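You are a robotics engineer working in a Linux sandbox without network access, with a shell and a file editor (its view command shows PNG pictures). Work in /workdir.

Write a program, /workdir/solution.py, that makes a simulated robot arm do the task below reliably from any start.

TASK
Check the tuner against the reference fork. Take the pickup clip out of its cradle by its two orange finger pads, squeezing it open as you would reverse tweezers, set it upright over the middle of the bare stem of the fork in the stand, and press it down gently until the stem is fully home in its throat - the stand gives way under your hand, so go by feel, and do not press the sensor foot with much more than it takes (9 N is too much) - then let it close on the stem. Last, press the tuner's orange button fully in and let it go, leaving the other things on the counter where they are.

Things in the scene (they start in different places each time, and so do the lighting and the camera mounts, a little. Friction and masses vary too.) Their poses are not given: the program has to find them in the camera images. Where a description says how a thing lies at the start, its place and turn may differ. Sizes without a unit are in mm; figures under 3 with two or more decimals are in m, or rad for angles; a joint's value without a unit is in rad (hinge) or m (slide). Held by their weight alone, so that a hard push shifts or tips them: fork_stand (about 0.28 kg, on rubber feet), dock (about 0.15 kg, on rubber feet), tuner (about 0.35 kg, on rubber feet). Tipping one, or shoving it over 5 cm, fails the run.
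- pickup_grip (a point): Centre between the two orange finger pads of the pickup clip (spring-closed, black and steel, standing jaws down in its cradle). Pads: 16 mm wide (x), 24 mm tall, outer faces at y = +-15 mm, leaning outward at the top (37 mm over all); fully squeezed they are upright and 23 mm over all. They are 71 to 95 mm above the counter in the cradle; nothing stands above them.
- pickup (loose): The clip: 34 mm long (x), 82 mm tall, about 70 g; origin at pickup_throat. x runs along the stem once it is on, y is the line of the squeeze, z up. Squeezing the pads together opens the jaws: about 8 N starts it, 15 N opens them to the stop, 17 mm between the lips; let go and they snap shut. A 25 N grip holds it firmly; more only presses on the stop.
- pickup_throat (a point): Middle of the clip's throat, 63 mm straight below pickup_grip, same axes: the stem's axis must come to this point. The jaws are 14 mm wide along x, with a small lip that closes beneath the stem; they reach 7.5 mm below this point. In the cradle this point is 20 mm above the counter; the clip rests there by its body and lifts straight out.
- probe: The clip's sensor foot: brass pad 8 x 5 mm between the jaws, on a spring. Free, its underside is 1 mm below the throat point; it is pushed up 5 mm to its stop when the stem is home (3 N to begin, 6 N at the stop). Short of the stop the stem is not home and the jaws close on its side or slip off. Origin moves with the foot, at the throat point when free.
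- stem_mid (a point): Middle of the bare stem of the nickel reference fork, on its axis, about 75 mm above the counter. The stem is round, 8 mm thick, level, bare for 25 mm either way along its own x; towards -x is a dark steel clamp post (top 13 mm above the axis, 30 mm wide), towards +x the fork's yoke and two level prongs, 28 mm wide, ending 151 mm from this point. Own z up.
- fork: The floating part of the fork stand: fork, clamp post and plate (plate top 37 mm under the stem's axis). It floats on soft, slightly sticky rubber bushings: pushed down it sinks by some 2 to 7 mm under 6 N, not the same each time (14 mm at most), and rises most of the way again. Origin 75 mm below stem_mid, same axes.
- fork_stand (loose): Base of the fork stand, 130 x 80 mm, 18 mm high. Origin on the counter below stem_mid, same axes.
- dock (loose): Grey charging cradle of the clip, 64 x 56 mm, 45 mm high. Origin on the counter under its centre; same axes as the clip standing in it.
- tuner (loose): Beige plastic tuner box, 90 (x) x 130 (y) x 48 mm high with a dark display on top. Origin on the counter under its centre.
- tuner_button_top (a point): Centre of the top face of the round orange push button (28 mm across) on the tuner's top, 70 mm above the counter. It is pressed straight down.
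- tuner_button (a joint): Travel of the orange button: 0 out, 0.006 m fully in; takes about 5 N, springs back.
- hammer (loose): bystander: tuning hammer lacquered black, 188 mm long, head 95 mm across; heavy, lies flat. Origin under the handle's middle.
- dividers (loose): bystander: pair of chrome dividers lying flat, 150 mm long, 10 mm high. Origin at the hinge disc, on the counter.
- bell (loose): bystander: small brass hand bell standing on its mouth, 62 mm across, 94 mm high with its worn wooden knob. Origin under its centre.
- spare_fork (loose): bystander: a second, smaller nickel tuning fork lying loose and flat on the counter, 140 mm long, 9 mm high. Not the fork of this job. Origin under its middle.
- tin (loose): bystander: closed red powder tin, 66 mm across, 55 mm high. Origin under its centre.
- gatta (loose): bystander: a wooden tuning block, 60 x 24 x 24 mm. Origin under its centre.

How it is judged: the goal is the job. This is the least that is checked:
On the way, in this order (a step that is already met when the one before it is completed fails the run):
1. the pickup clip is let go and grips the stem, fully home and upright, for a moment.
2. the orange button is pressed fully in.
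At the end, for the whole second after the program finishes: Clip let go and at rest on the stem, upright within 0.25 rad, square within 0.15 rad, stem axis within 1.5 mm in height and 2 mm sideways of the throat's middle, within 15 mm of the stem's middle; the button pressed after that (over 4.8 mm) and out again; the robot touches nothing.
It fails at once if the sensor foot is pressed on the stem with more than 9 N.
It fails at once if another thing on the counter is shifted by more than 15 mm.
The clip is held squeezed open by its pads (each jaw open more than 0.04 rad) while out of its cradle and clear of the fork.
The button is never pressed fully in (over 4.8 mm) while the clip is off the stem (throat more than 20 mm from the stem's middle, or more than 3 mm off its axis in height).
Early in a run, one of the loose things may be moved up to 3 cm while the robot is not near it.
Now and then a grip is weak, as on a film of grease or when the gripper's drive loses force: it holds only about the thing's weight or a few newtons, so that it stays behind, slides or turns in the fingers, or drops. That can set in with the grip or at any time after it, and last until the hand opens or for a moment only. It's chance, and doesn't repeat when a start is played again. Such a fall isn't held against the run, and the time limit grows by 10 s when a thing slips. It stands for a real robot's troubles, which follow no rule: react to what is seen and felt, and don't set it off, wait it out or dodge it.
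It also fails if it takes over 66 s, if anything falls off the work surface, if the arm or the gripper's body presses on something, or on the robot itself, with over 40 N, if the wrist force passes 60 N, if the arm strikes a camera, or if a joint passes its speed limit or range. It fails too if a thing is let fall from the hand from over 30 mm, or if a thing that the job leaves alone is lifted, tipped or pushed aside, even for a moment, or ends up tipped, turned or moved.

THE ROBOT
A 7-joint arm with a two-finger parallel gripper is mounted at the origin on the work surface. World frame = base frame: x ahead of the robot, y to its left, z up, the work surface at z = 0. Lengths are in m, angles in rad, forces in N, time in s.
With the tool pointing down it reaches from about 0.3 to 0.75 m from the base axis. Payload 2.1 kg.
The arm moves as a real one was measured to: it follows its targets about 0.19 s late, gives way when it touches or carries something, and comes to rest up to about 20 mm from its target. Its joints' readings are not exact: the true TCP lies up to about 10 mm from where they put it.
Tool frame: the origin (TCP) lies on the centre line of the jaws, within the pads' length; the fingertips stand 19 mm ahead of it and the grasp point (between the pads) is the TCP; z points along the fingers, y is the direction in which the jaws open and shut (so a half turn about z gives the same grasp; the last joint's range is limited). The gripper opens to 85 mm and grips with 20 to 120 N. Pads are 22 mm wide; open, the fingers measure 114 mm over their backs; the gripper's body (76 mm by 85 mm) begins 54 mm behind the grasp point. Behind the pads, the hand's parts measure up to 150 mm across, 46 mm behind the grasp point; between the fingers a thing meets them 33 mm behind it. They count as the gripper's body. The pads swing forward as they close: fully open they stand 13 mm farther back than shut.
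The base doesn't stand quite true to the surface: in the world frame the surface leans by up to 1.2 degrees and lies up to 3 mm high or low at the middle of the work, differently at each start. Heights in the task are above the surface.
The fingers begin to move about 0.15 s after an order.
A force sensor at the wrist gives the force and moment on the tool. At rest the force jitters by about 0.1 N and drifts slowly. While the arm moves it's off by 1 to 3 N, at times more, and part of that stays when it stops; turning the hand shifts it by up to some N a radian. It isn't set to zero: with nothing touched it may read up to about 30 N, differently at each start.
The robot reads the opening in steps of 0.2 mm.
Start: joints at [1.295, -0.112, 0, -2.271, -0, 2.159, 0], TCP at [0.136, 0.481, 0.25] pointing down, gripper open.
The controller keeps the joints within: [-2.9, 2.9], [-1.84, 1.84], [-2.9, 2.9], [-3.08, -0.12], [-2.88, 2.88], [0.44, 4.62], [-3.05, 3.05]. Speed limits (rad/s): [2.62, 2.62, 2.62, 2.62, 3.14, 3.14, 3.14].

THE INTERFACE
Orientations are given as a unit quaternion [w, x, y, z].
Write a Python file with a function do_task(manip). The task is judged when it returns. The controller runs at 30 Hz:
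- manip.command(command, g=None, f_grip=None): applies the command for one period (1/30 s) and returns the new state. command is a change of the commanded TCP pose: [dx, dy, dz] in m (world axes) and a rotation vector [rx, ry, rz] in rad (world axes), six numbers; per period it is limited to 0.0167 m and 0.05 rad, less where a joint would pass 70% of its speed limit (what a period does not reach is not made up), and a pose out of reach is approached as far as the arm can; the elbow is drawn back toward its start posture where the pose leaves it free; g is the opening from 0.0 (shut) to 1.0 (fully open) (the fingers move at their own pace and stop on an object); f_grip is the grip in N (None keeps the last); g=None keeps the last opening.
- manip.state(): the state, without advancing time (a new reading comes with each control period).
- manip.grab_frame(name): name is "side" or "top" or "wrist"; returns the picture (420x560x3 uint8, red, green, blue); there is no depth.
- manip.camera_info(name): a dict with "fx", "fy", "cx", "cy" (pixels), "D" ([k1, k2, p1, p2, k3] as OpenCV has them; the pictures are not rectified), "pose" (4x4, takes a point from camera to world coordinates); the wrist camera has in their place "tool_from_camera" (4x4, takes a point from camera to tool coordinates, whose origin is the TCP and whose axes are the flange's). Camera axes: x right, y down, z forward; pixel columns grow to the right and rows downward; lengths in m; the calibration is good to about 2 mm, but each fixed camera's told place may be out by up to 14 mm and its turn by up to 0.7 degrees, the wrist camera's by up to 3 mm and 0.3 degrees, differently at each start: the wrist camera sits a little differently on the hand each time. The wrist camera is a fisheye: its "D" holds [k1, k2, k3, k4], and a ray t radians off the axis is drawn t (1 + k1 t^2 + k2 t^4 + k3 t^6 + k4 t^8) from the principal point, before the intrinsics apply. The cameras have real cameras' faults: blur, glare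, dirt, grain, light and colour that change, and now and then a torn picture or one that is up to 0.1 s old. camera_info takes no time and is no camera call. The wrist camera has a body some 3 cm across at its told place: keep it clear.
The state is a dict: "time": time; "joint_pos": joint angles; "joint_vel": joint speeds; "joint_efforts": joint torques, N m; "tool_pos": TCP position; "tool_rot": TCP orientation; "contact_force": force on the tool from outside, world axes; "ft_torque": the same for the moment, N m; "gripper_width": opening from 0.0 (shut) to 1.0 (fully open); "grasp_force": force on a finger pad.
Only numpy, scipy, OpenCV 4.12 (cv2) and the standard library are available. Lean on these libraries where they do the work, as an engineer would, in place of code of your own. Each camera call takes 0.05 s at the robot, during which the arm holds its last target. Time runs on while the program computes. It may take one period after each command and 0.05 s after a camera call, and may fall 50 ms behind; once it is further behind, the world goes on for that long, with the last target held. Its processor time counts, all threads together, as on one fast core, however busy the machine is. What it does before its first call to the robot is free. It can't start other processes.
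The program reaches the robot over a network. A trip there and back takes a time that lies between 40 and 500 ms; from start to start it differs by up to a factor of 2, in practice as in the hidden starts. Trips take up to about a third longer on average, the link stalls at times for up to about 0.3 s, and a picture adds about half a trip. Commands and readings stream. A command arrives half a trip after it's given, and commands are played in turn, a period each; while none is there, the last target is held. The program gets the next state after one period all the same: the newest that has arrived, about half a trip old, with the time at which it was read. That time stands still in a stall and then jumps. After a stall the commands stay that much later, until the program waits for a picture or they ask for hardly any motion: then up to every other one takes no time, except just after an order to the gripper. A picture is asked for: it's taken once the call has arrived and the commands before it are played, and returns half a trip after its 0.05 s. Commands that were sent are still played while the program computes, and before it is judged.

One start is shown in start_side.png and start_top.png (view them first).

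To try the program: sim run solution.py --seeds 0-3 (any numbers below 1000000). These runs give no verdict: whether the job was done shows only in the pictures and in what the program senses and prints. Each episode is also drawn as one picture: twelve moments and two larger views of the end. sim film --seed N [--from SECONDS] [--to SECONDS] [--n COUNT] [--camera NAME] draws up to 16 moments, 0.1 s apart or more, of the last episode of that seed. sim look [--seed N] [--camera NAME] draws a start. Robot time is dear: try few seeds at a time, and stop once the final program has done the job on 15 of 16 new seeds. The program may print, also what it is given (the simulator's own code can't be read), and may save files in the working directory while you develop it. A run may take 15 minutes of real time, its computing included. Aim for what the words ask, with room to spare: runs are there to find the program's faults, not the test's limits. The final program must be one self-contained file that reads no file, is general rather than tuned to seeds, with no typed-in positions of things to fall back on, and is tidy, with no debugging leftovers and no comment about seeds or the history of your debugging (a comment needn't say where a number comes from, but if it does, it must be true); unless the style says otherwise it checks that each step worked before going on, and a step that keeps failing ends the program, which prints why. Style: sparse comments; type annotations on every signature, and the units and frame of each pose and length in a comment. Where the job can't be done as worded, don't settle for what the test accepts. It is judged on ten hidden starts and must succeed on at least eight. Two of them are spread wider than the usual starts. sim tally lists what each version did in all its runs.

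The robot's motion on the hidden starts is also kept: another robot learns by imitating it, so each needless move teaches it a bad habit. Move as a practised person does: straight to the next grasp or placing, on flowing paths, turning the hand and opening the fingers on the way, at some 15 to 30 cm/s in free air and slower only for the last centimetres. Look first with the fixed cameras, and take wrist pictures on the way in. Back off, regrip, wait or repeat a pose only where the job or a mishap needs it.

View /workdir/start_side.png

View /workdir/start_top.png

```bash
cd /workdir; ls -la; sim --help; sim run --help; sim look --help; sim film --help; nproc; python3 -V; python3 -c "import matplotlib, PIL"
```

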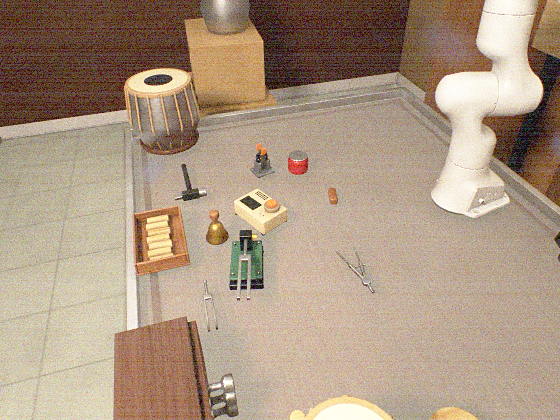

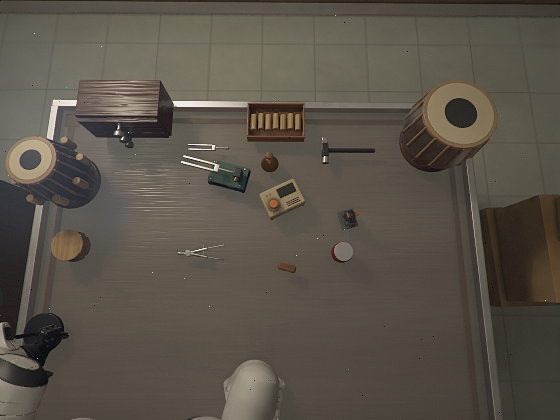

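```text
total 828
drwxr-xr-x  3 agent agent   4096 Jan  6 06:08 .
drwxr-xr-x 23 root  root    4096 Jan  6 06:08 ..
drwxr-xr-x  2 agent agent   4096 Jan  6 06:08 pics
-rw-r--r--  1 agent agent 554726 Jan  1  1970 start_side.png
-rw-r--r--  1 agent agent 275407 Jan  1  1970 start_top.png
usage: sim [-h] {run,look,film,tally} ...

positional arguments:
  {run,look,film,tally}

options:
  -h, --help            show this help message and exit
usage: sim run [-h] [--seeds SEEDS] [--film] program

positional arguments:
  program

options:
  -h, --help     show this help message and exit
  --seeds SEEDS
  --film
usage: sim look [-h] [--seed SEED] [--camera CAMERA]

options:
  -h, --help       show this help message and exit
  --seed SEED
  --camera CAMERA
usage: sim film [-h] [--seed SEED] [--from START] [--to STOP] [--n N]
                [--camera CAMERA]

options:
  -h, --help       show this help message and exit
  --seed SEED
  --from START
  --to STOP
  --n N
  --camera CAMERA
4
Python 3.13.15
Traceback (most recent call last):
  File "<string>", line 1, in <module>
    import matplotlib, PIL
ModuleNotFoundError: No module named 'matplotlib'
```

```bash
cd /workdir; for s in 0 1 2; do sim look --seed $s; done; sim look --seed 0 --camera wrist; ls pics; sim tally
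```

```text
picture: /workdir/pics/look_1.png
picture: /workdir/pics/look_2.png
picture: /workdir/pics/look_3.png
picture: /workdir/pics/look_4.png
look_1.png
look_2.png
look_3.png
look_4.png
no runs yet
```

View /workdir/pics/look_1.png

View /workdir/pics/look_2.png

View /workdir/pics/look_4.png

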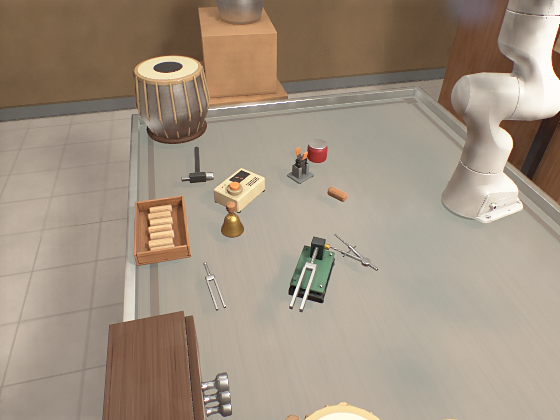

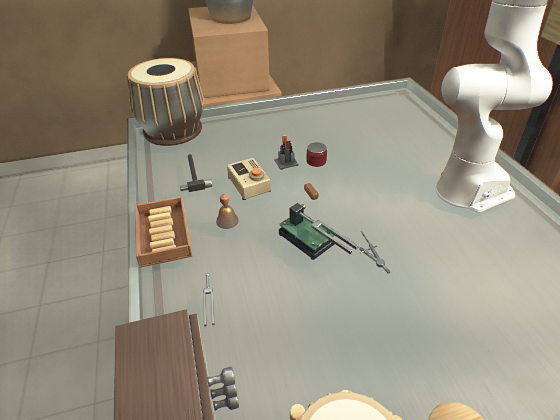

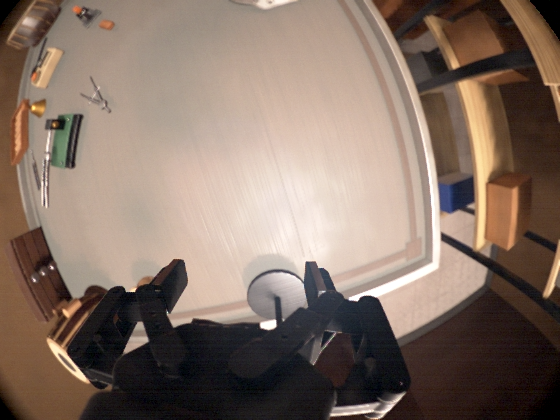

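```bash
cd /workdir; mkdir -p data; cat > grab.py <<'E'
import numpy as np, pickle, time, os, glob
def do_task(manip):
    d={'s':manip.state()}
    for c in ('top','side','wrist'):
        d[c]=manip.grab_frame(c); d[c+'_i']=manip.camera_info(c)
        print(c, manip.state()['time'])
    for c in ('top','side'):
        d[c+'2']=manip.grab_frame(c)
    n=len(glob.glob('/workdir/data/g*.pkl'))
    name='/workdir/data/g%d.pkl'%int(time.time()*1000%1e9)
    pickle.dump(d,open(name,'wb')); print(name, os.getcwd())
    np.set_printoptions(precision=4,suppress=True)
    if n<1: print({k:v for k,v in d.items() if k.endswith('_i') or k=='s'})
E
time sim run grab.py --seeds 0-1; ls data pics
```

```text
seed 0: ran (2.08 s)
  peaks (forces smoothed over 0.04 s; joint_speed as a share of its limit): {'wrist_N': 0.05, 'joint_speed': 0.0}
  printed:
    top 0.1167
    side 0.275
    wrist 0.4333
    /workdir/data/g215799754.pkl /workdir
    {'s': {'time': 0.0, 'joint_pos': array([ 1.295 , -0.1073,  0.    , -2.2705, -0.    ,  2.1592,  0.    ]), 'joint_vel': array([-0.0009,  0.0001, -0.0006,  0.0002,  0.0005,  0.0011, -0.0002]), 'joint_efforts': array([ -0.0994, -27.7201,  -0.2002,  23.0759,   0.6586,   2.4607,
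            -0.0039]), 'tool_pos': array([0.1361, 0.4809, 0.2483]), 'tool_rot': array([ 0.0012,  0.7976,  0.6032, -0.0016]), 'contact_force': array([ 2.9149,  5.6392, -9.4481]), 'ft_torque': array([ 0.1451, -0.1848, -0.0667]), 'grasp_force': 0.0, 'gripper_width': 1.0007259953161591}, 'top_i': {'fx': 361.2816666666667, 'fy': 361.2816666666667, 'cx': 279.5, 'cy': 209.5, 'D': array([-0.,  0.,  0.,  0.,  0.]), 'pose': array([[-0.03  , -0.9751,  0.2199,  0.2993],
           [-0.9995,  0.0323,  0.007 , -0.0844],
           [-0.0139, -0.2196, -0.9755,  1.1964],
           [ 0.    ,  0.    ,  0.    ,  1.    ]])}, 'side_i': {'fx': 428.39124999999996, 'fy': 428.39124999999996, 'cx': 276.79625000000004, 'cy': 189.97875, 'D': array([0., 0., 0., 0., 0.]), 'pose': array([[-0.971 ,  0.129 , -0.2011,  0.7769],
           [ 0.2375,  0.6141, -0.7526,  0.786 ],
           [ 0.0264, -0.7786, -0.627 ,  0.7881],
           [ 0.    ,  0.    ,  0.    ,  1.    ]])}, 'wrist_i': {'fx': 215.39, 'fy': 215.411, 'cx': 273.746, 'cy': 220.94150000000002, 'D': array([-0.0232,  0.0018, -0.0002, -0.0006]), 'tool_from_camera': array([[-0.0009,  0.9555,  0.2949, -0.0749],
           [-1.    , -0.0013,  0.0012, -0.0225],
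           [ 0.0015, -0.2949,  0.9555, -0.1234],
           [ 0.    ,  0.    ,  0.    ,  1.    ]])}}
seed 1: ran (2.33 s)
  peaks (forces smoothed over 0.04 s; joint_speed as a share of its limit): {'wrist_N': 0.06, 'joint_speed': 0.0}
  printed:
    top 0.1583
    side 0.35
    wrist 0.5667
    /workdir/data/g215800075.pkl /workdir
2 run
data:
g215799754.pkl
g215800075.pkl

pics:
look_1.png
look_2.png
look_3.png
look_4.png

real	0m13.711s
user	0m0.057s
sys	0m0.013s
```

```bash
cd /workdir; time sim run grab.py --seeds 2-23 | grep -E "seed|pkl|wrist 0" | paste - - - - | cut -c1-30,130-300; cd data; i=0; for f in $(ls g*.pkl | sort); do mv $f s$i.pkl; i=$((i+1)); done; cd ..
cat > mont.py <<'E'
import pickle,cv2,numpy as np
for cam in ('top','side'):
  for b in range(2):
    ims=[]
    for i in range(b*12,b*12+12):
        d=pickle.load(open(f'data/s{i}.pkl','rb'))
        im=d[cam][100:320,140:430] if cam=='top' else d[cam][110:330,130:420]
        im=cv2.resize(im[...,::-1],None,fx=1.7,fy=1.7,interpolation=cv2.INTER_CUBIC)
        cv2.putText(im,str(i),(5,20),0,.7,(0,255,255),2); ims.append(im)
    cv2.imwrite(f'pics/m_{cam}{b}.png',np.vstack([np.hstack(ims[r*4:r*4+4]) for r in range(3)]))
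E
python3 mont.py
```

```text
seed 2: ran (2.32 s)	    wrist
    wrist 0.45	    /workdir/da
    /workdir/data/g215827075.p
seed 6: ran (2.6 s)	    wrist 
    wrist 0.55	    /workdir/da
    /workdir/data/g215840118.p
seed 10: ran (2.22 s)	    wris
    wrist 0.6167	    /workdir/
    /workdir/data/g215855475.p
seed 14: ran (2.06 s)	    wris
    wrist 0.475	    /workdir/d
    /workdir/data/g215869899.p
seed 18: ran (2.18 s)	    wris
    wrist 0.4833	    /workdir/
    /workdir/data/g215884637.p
seed 22: ran (2.21 s)	    wris
    wrist 0.5917	    /workdir/

real	1m22.960s
user	0m0.069s
sys	0m0.036s
```

View /workdir/pics/m_top0.png

View /workdir/pics/m_top1.png

View /workdir/pics/m_side0.png

View /workdir/pics/m_side1.png

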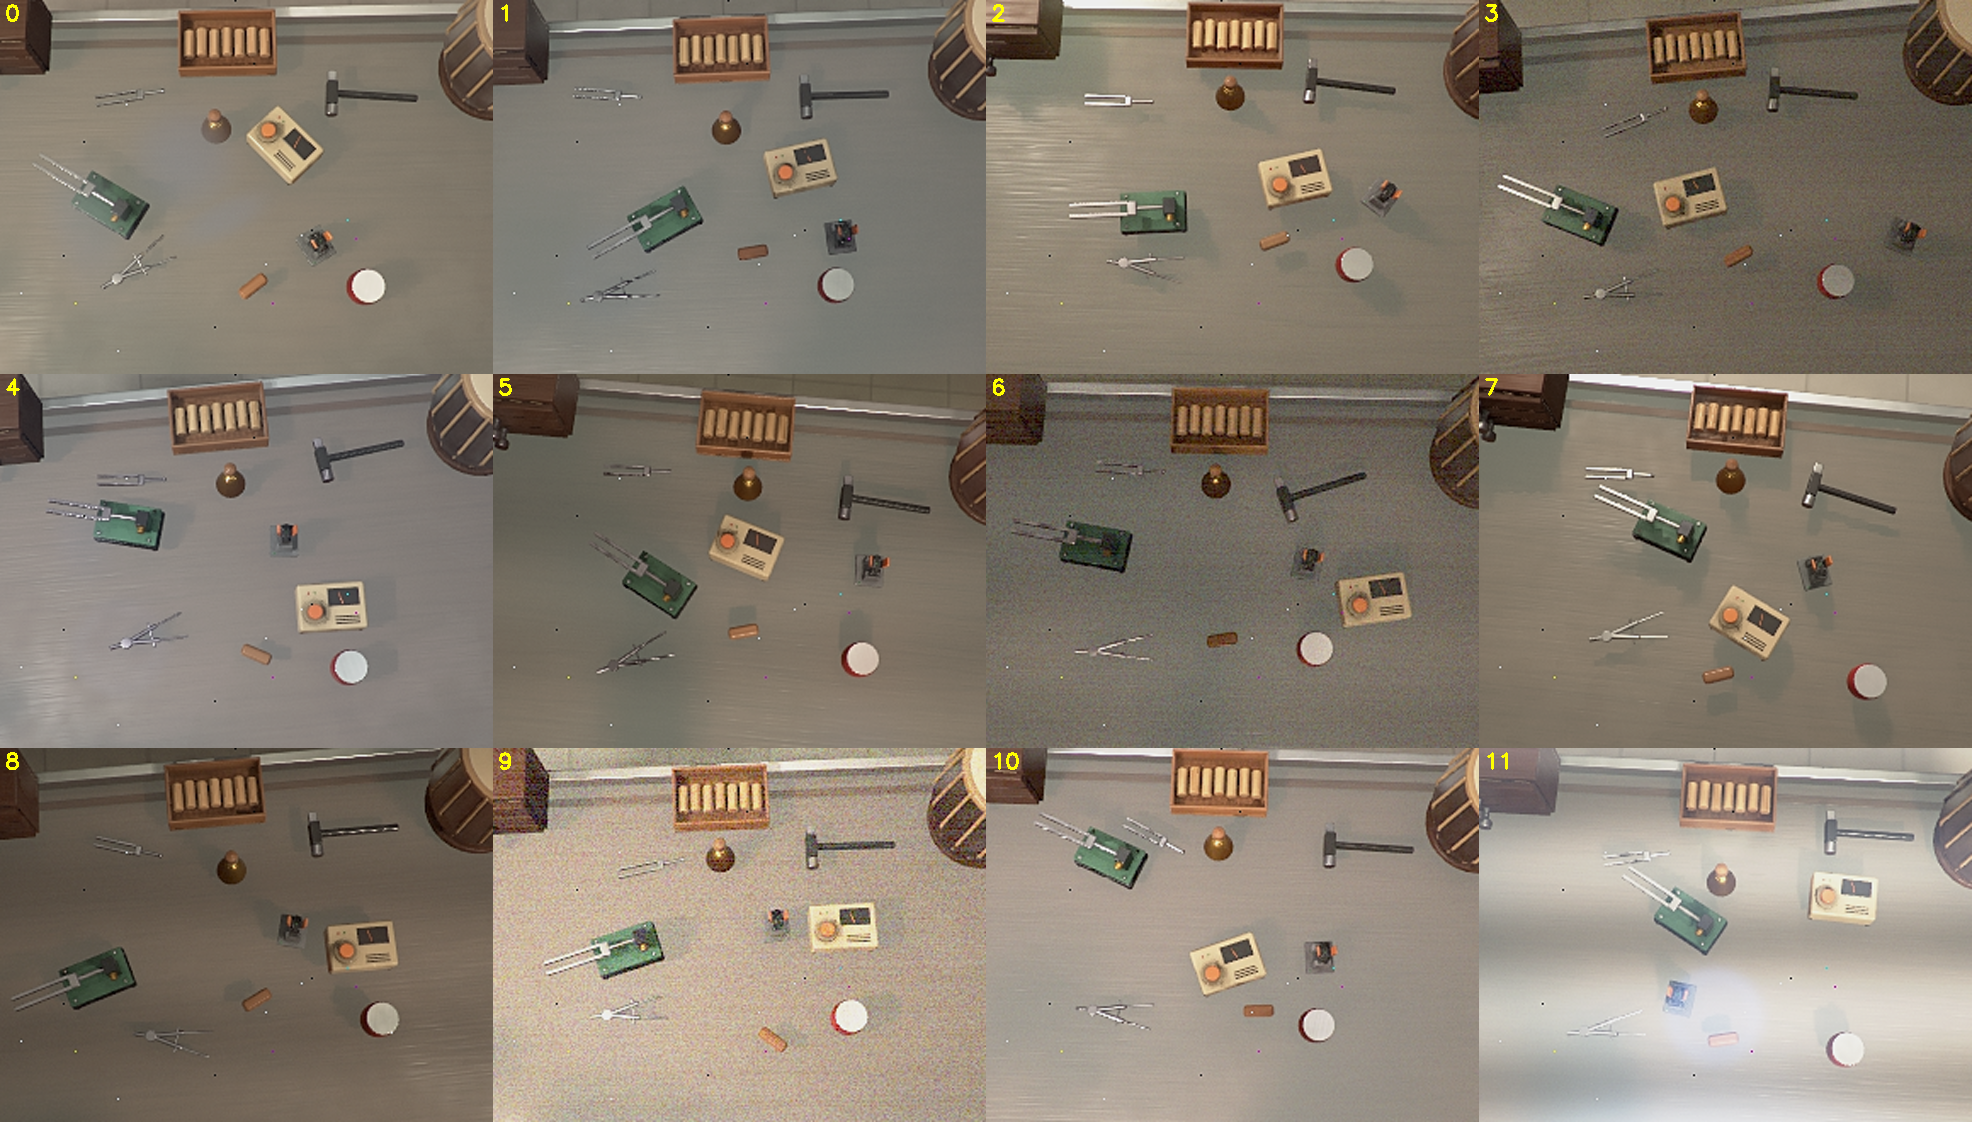

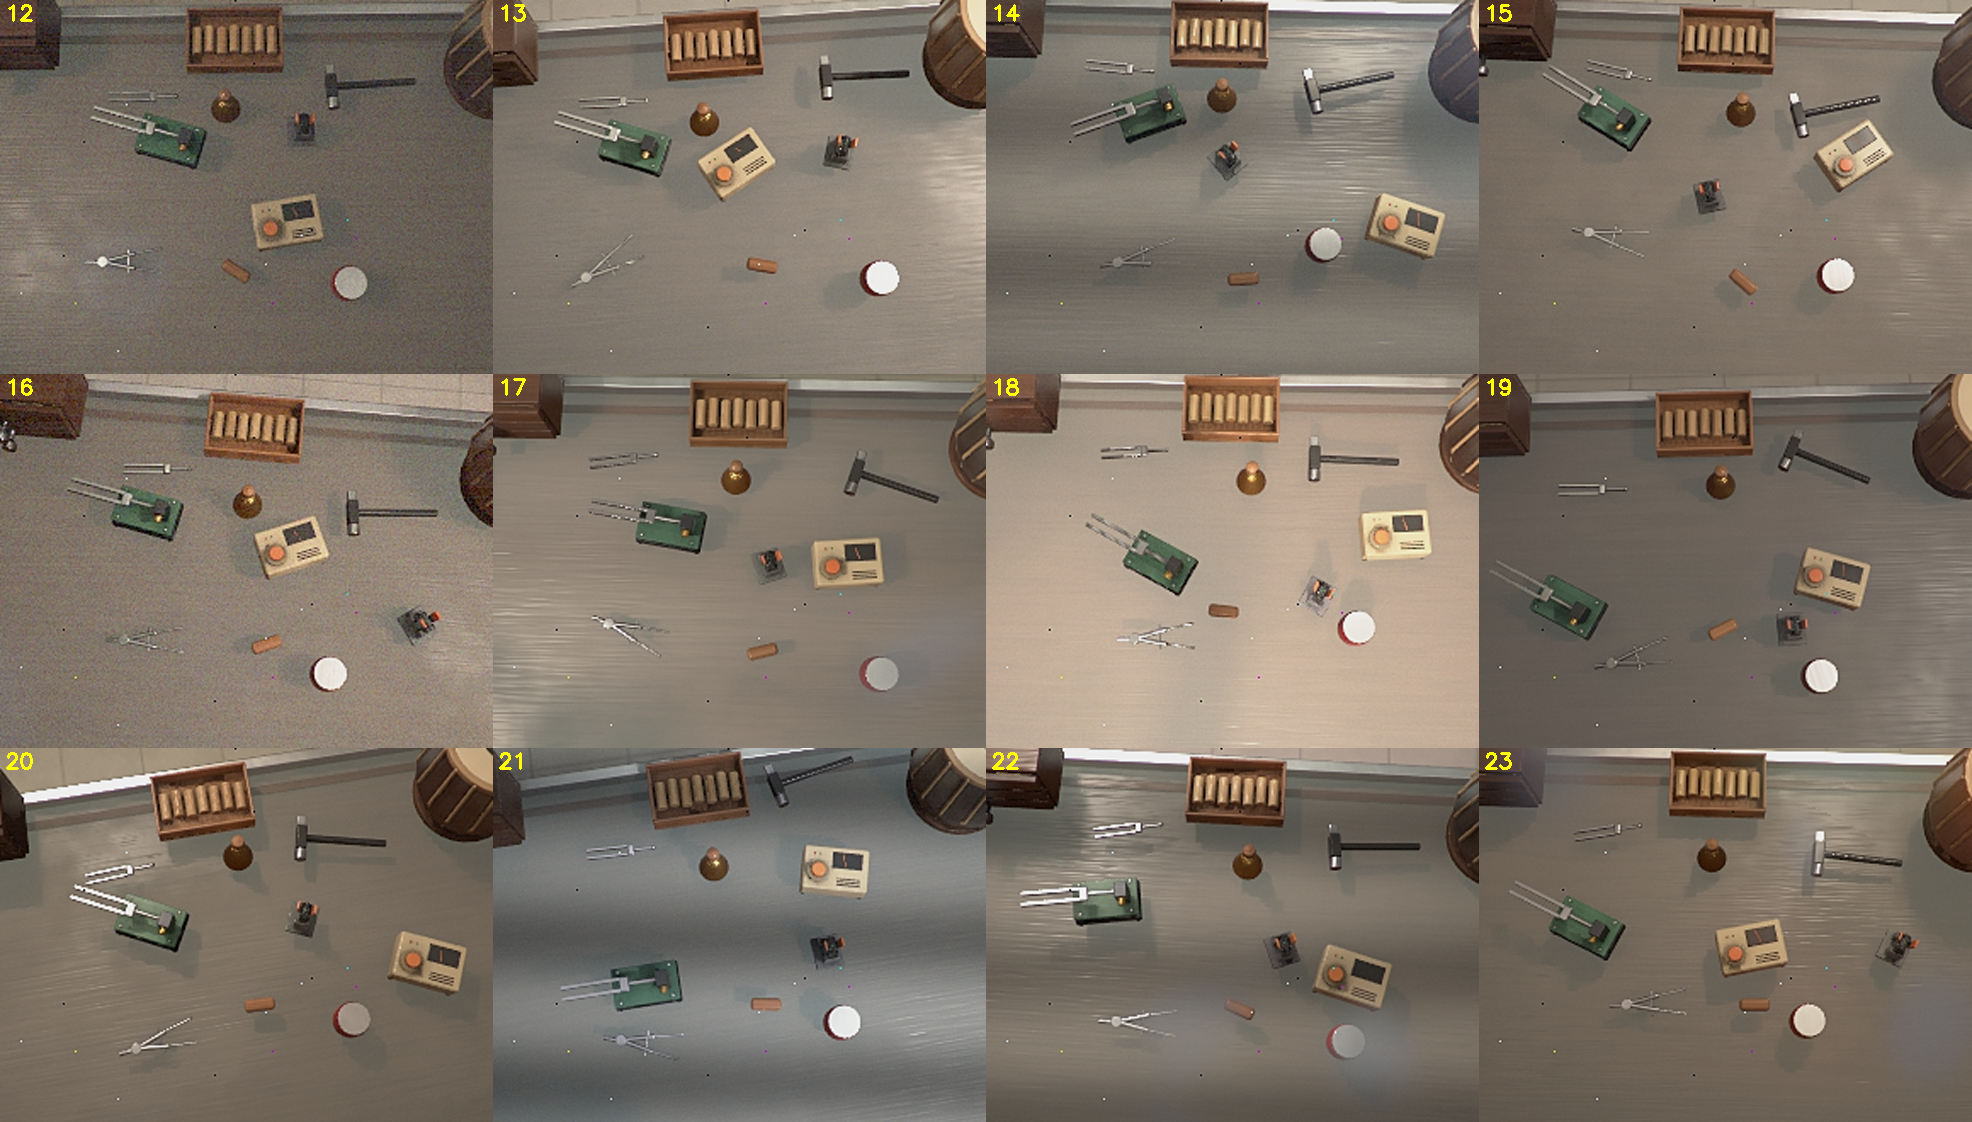

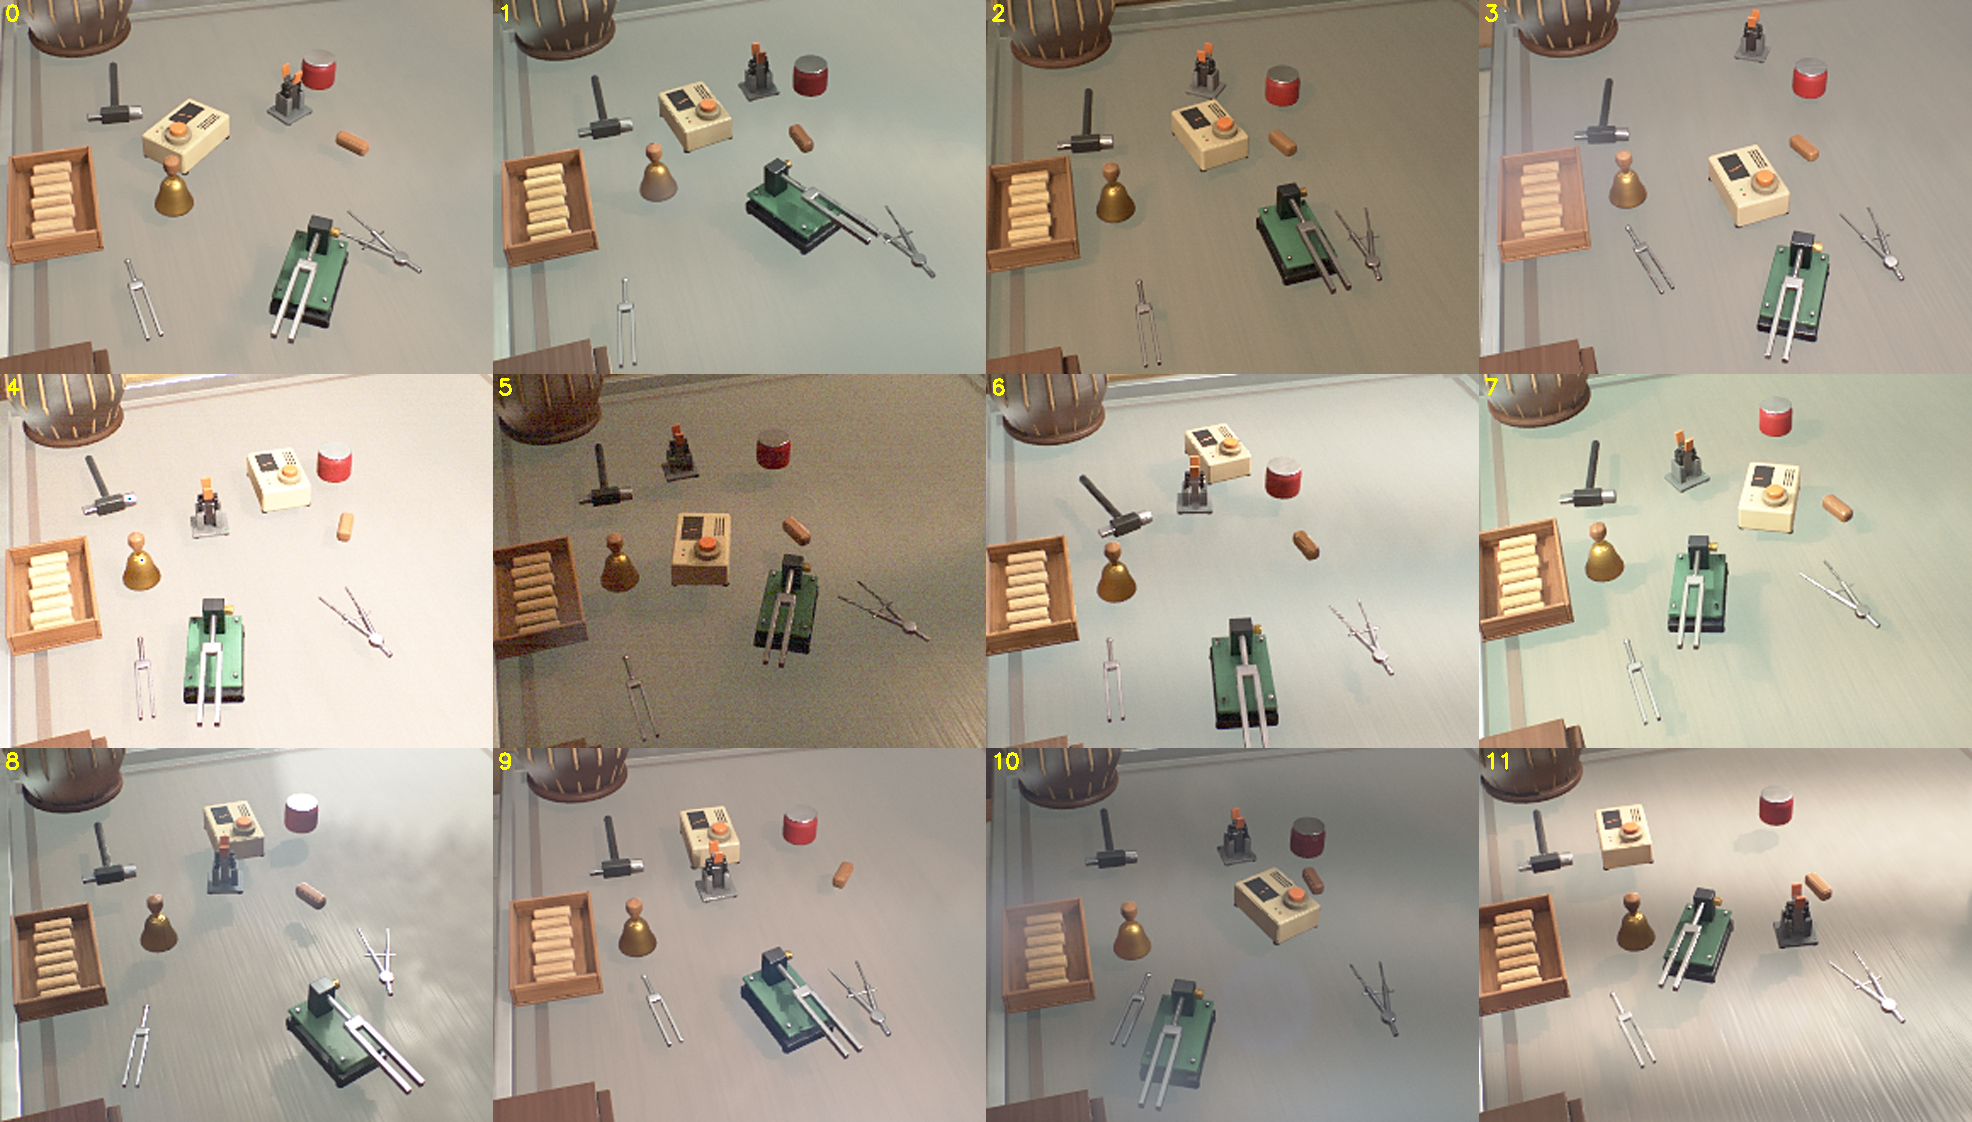

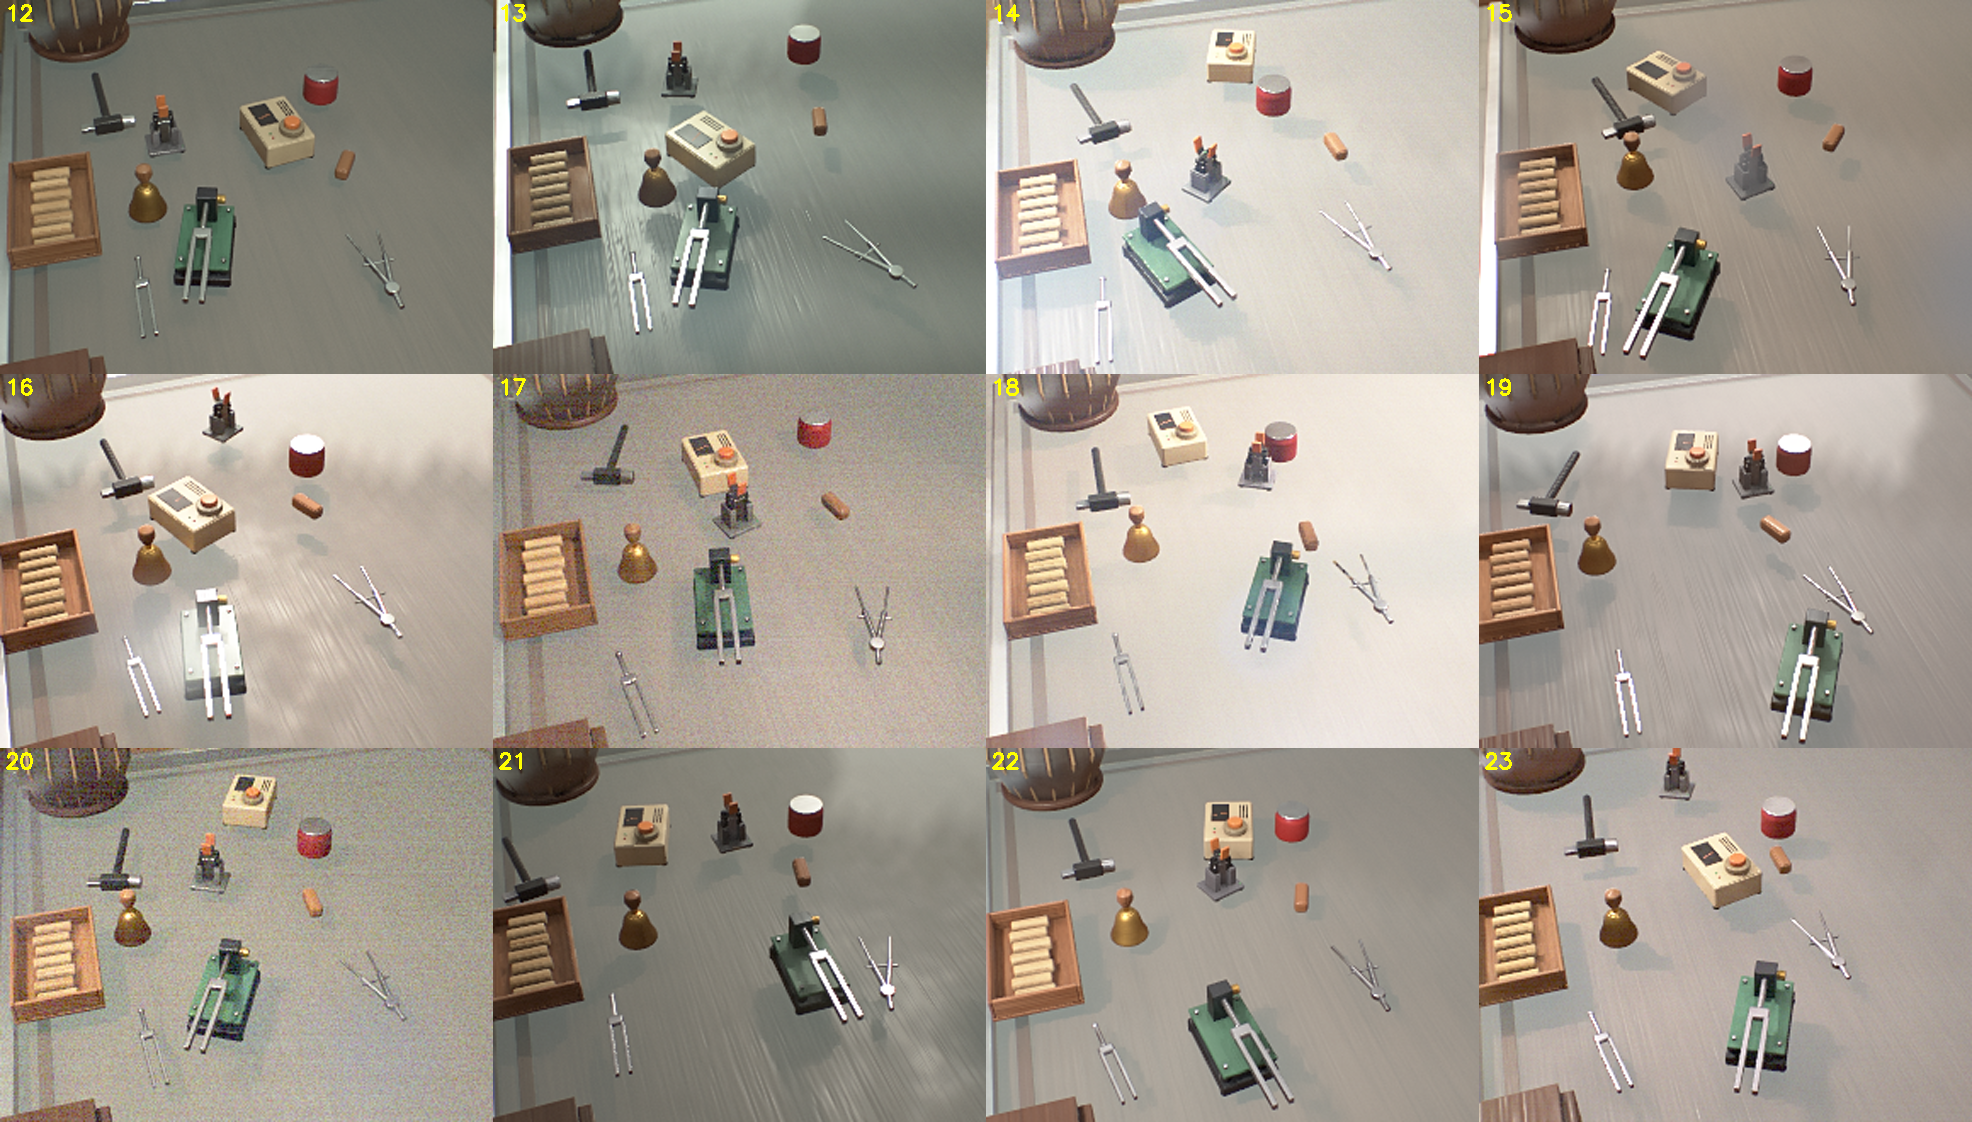

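```bash
cd /workdir; cat > t0.py <<'E'
import pickle,numpy as np,cv2
for s in (0,):
  d=pickle.load(open(f'data/s{s}.pkl','rb')); i=d['top_i']
  for n,(u,v,z) in dict(clip=(320,240,.085),btn=(268,130,.07),post=(120,208,.088),yoke=(92,190,.075)).items():
    u=140+u/1.7;v=100+v/1.7
    r=i['pose'][:3,:3]@[(u-i['cx'])/i['fx'],(v-i['cy'])/i['fy'],1];o=i['pose'][:3,3]
    print(n,o+r*(z-o[2])/r[2])
for s in range(0,24,3):
  d=pickle.load(open(f'data/s{s}.pkl','rb')); print(d['top_i']['pose'][:3,3],d['top_i']['D'],d['side_i']['pose'][:3,3],d['wrist_i']['tool_from_camera'][:3,3],d['wrist_i']['fx'],d['s']['tool_pos'])
E
python3 t0.py
```

```text
clip [ 0.44469631 -0.2237606   0.085     ]
btn [ 0.66163343 -0.13875558  0.07      ]
post [0.51512986 0.14031381 0.088     ]
yoke [0.55373826 0.19599247 0.075     ]
[ 0.29930713 -0.08437593  1.19642629] [-0.  0.  0.  0.  0.] [0.77686997 0.78598229 0.78814916] [-0.07494869 -0.0224609  -0.12336611] 215.39 [0.13608171 0.48086134 0.24829596]
[ 0.28563763 -0.06129271  1.22144599] [-0.  0.  0.  0.  0.] [0.77199717 0.80567374 0.82697251] [-0.07494753 -0.022461   -0.12336844] 215.39 [0.13607449 0.4808763  0.24829627]
[ 0.32647034 -0.07644121  1.21210179] [-0.  0.  0.  0.  0.] [0.7848346  0.80000098 0.79761575] [-0.07494881 -0.02246033 -0.1233665 ] 215.39 [0.13609883 0.48086763 0.24828628]
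[ 0.30746167 -0.04760383  1.21956965] [-0.  0.  0.  0.  0.] [0.79885713 0.81945078 0.78560268] [-0.07494745 -0.02246022 -0.12336952] 215.39 [0.13607135 0.48089013 0.24829436]
[ 0.32403892 -0.06680674  1.22449882] [-0.  0.  0.  0.  0.] [0.77259448 0.79680826 0.81632488] [-0.07494732 -0.02246023 -0.12336979] 215.39 [0.1360781  0.48087261 0.24828975]
[ 0.28309853 -0.07578846  1.21640868] [-0.  0.  0.  0.  0.] [0.76791095 0.79828048 0.81965058] [-0.07494896 -0.02246142 -0.12336494] 215.39 [0.13610161 0.4808666  0.24830177]
[ 0.27843773 -0.08210855  1.20544137] [-0.  0.  0.  0.  0.] [0.74884061 0.80629123 0.82239747] [-0.07494741 -0.02246182 -0.12336776] 215.39 [0.13608404 0.48085985 0.24828147]
[ 0.29370375 -0.02832891  1.22128882] [-0.  0.  0.  0.  0.] [0.75642372 0.79599571 0.78157275] [-0.07494901 -0.02246062 -0.12336576] 215.39 [0.13608943 0.48085976 0.24826528]
```

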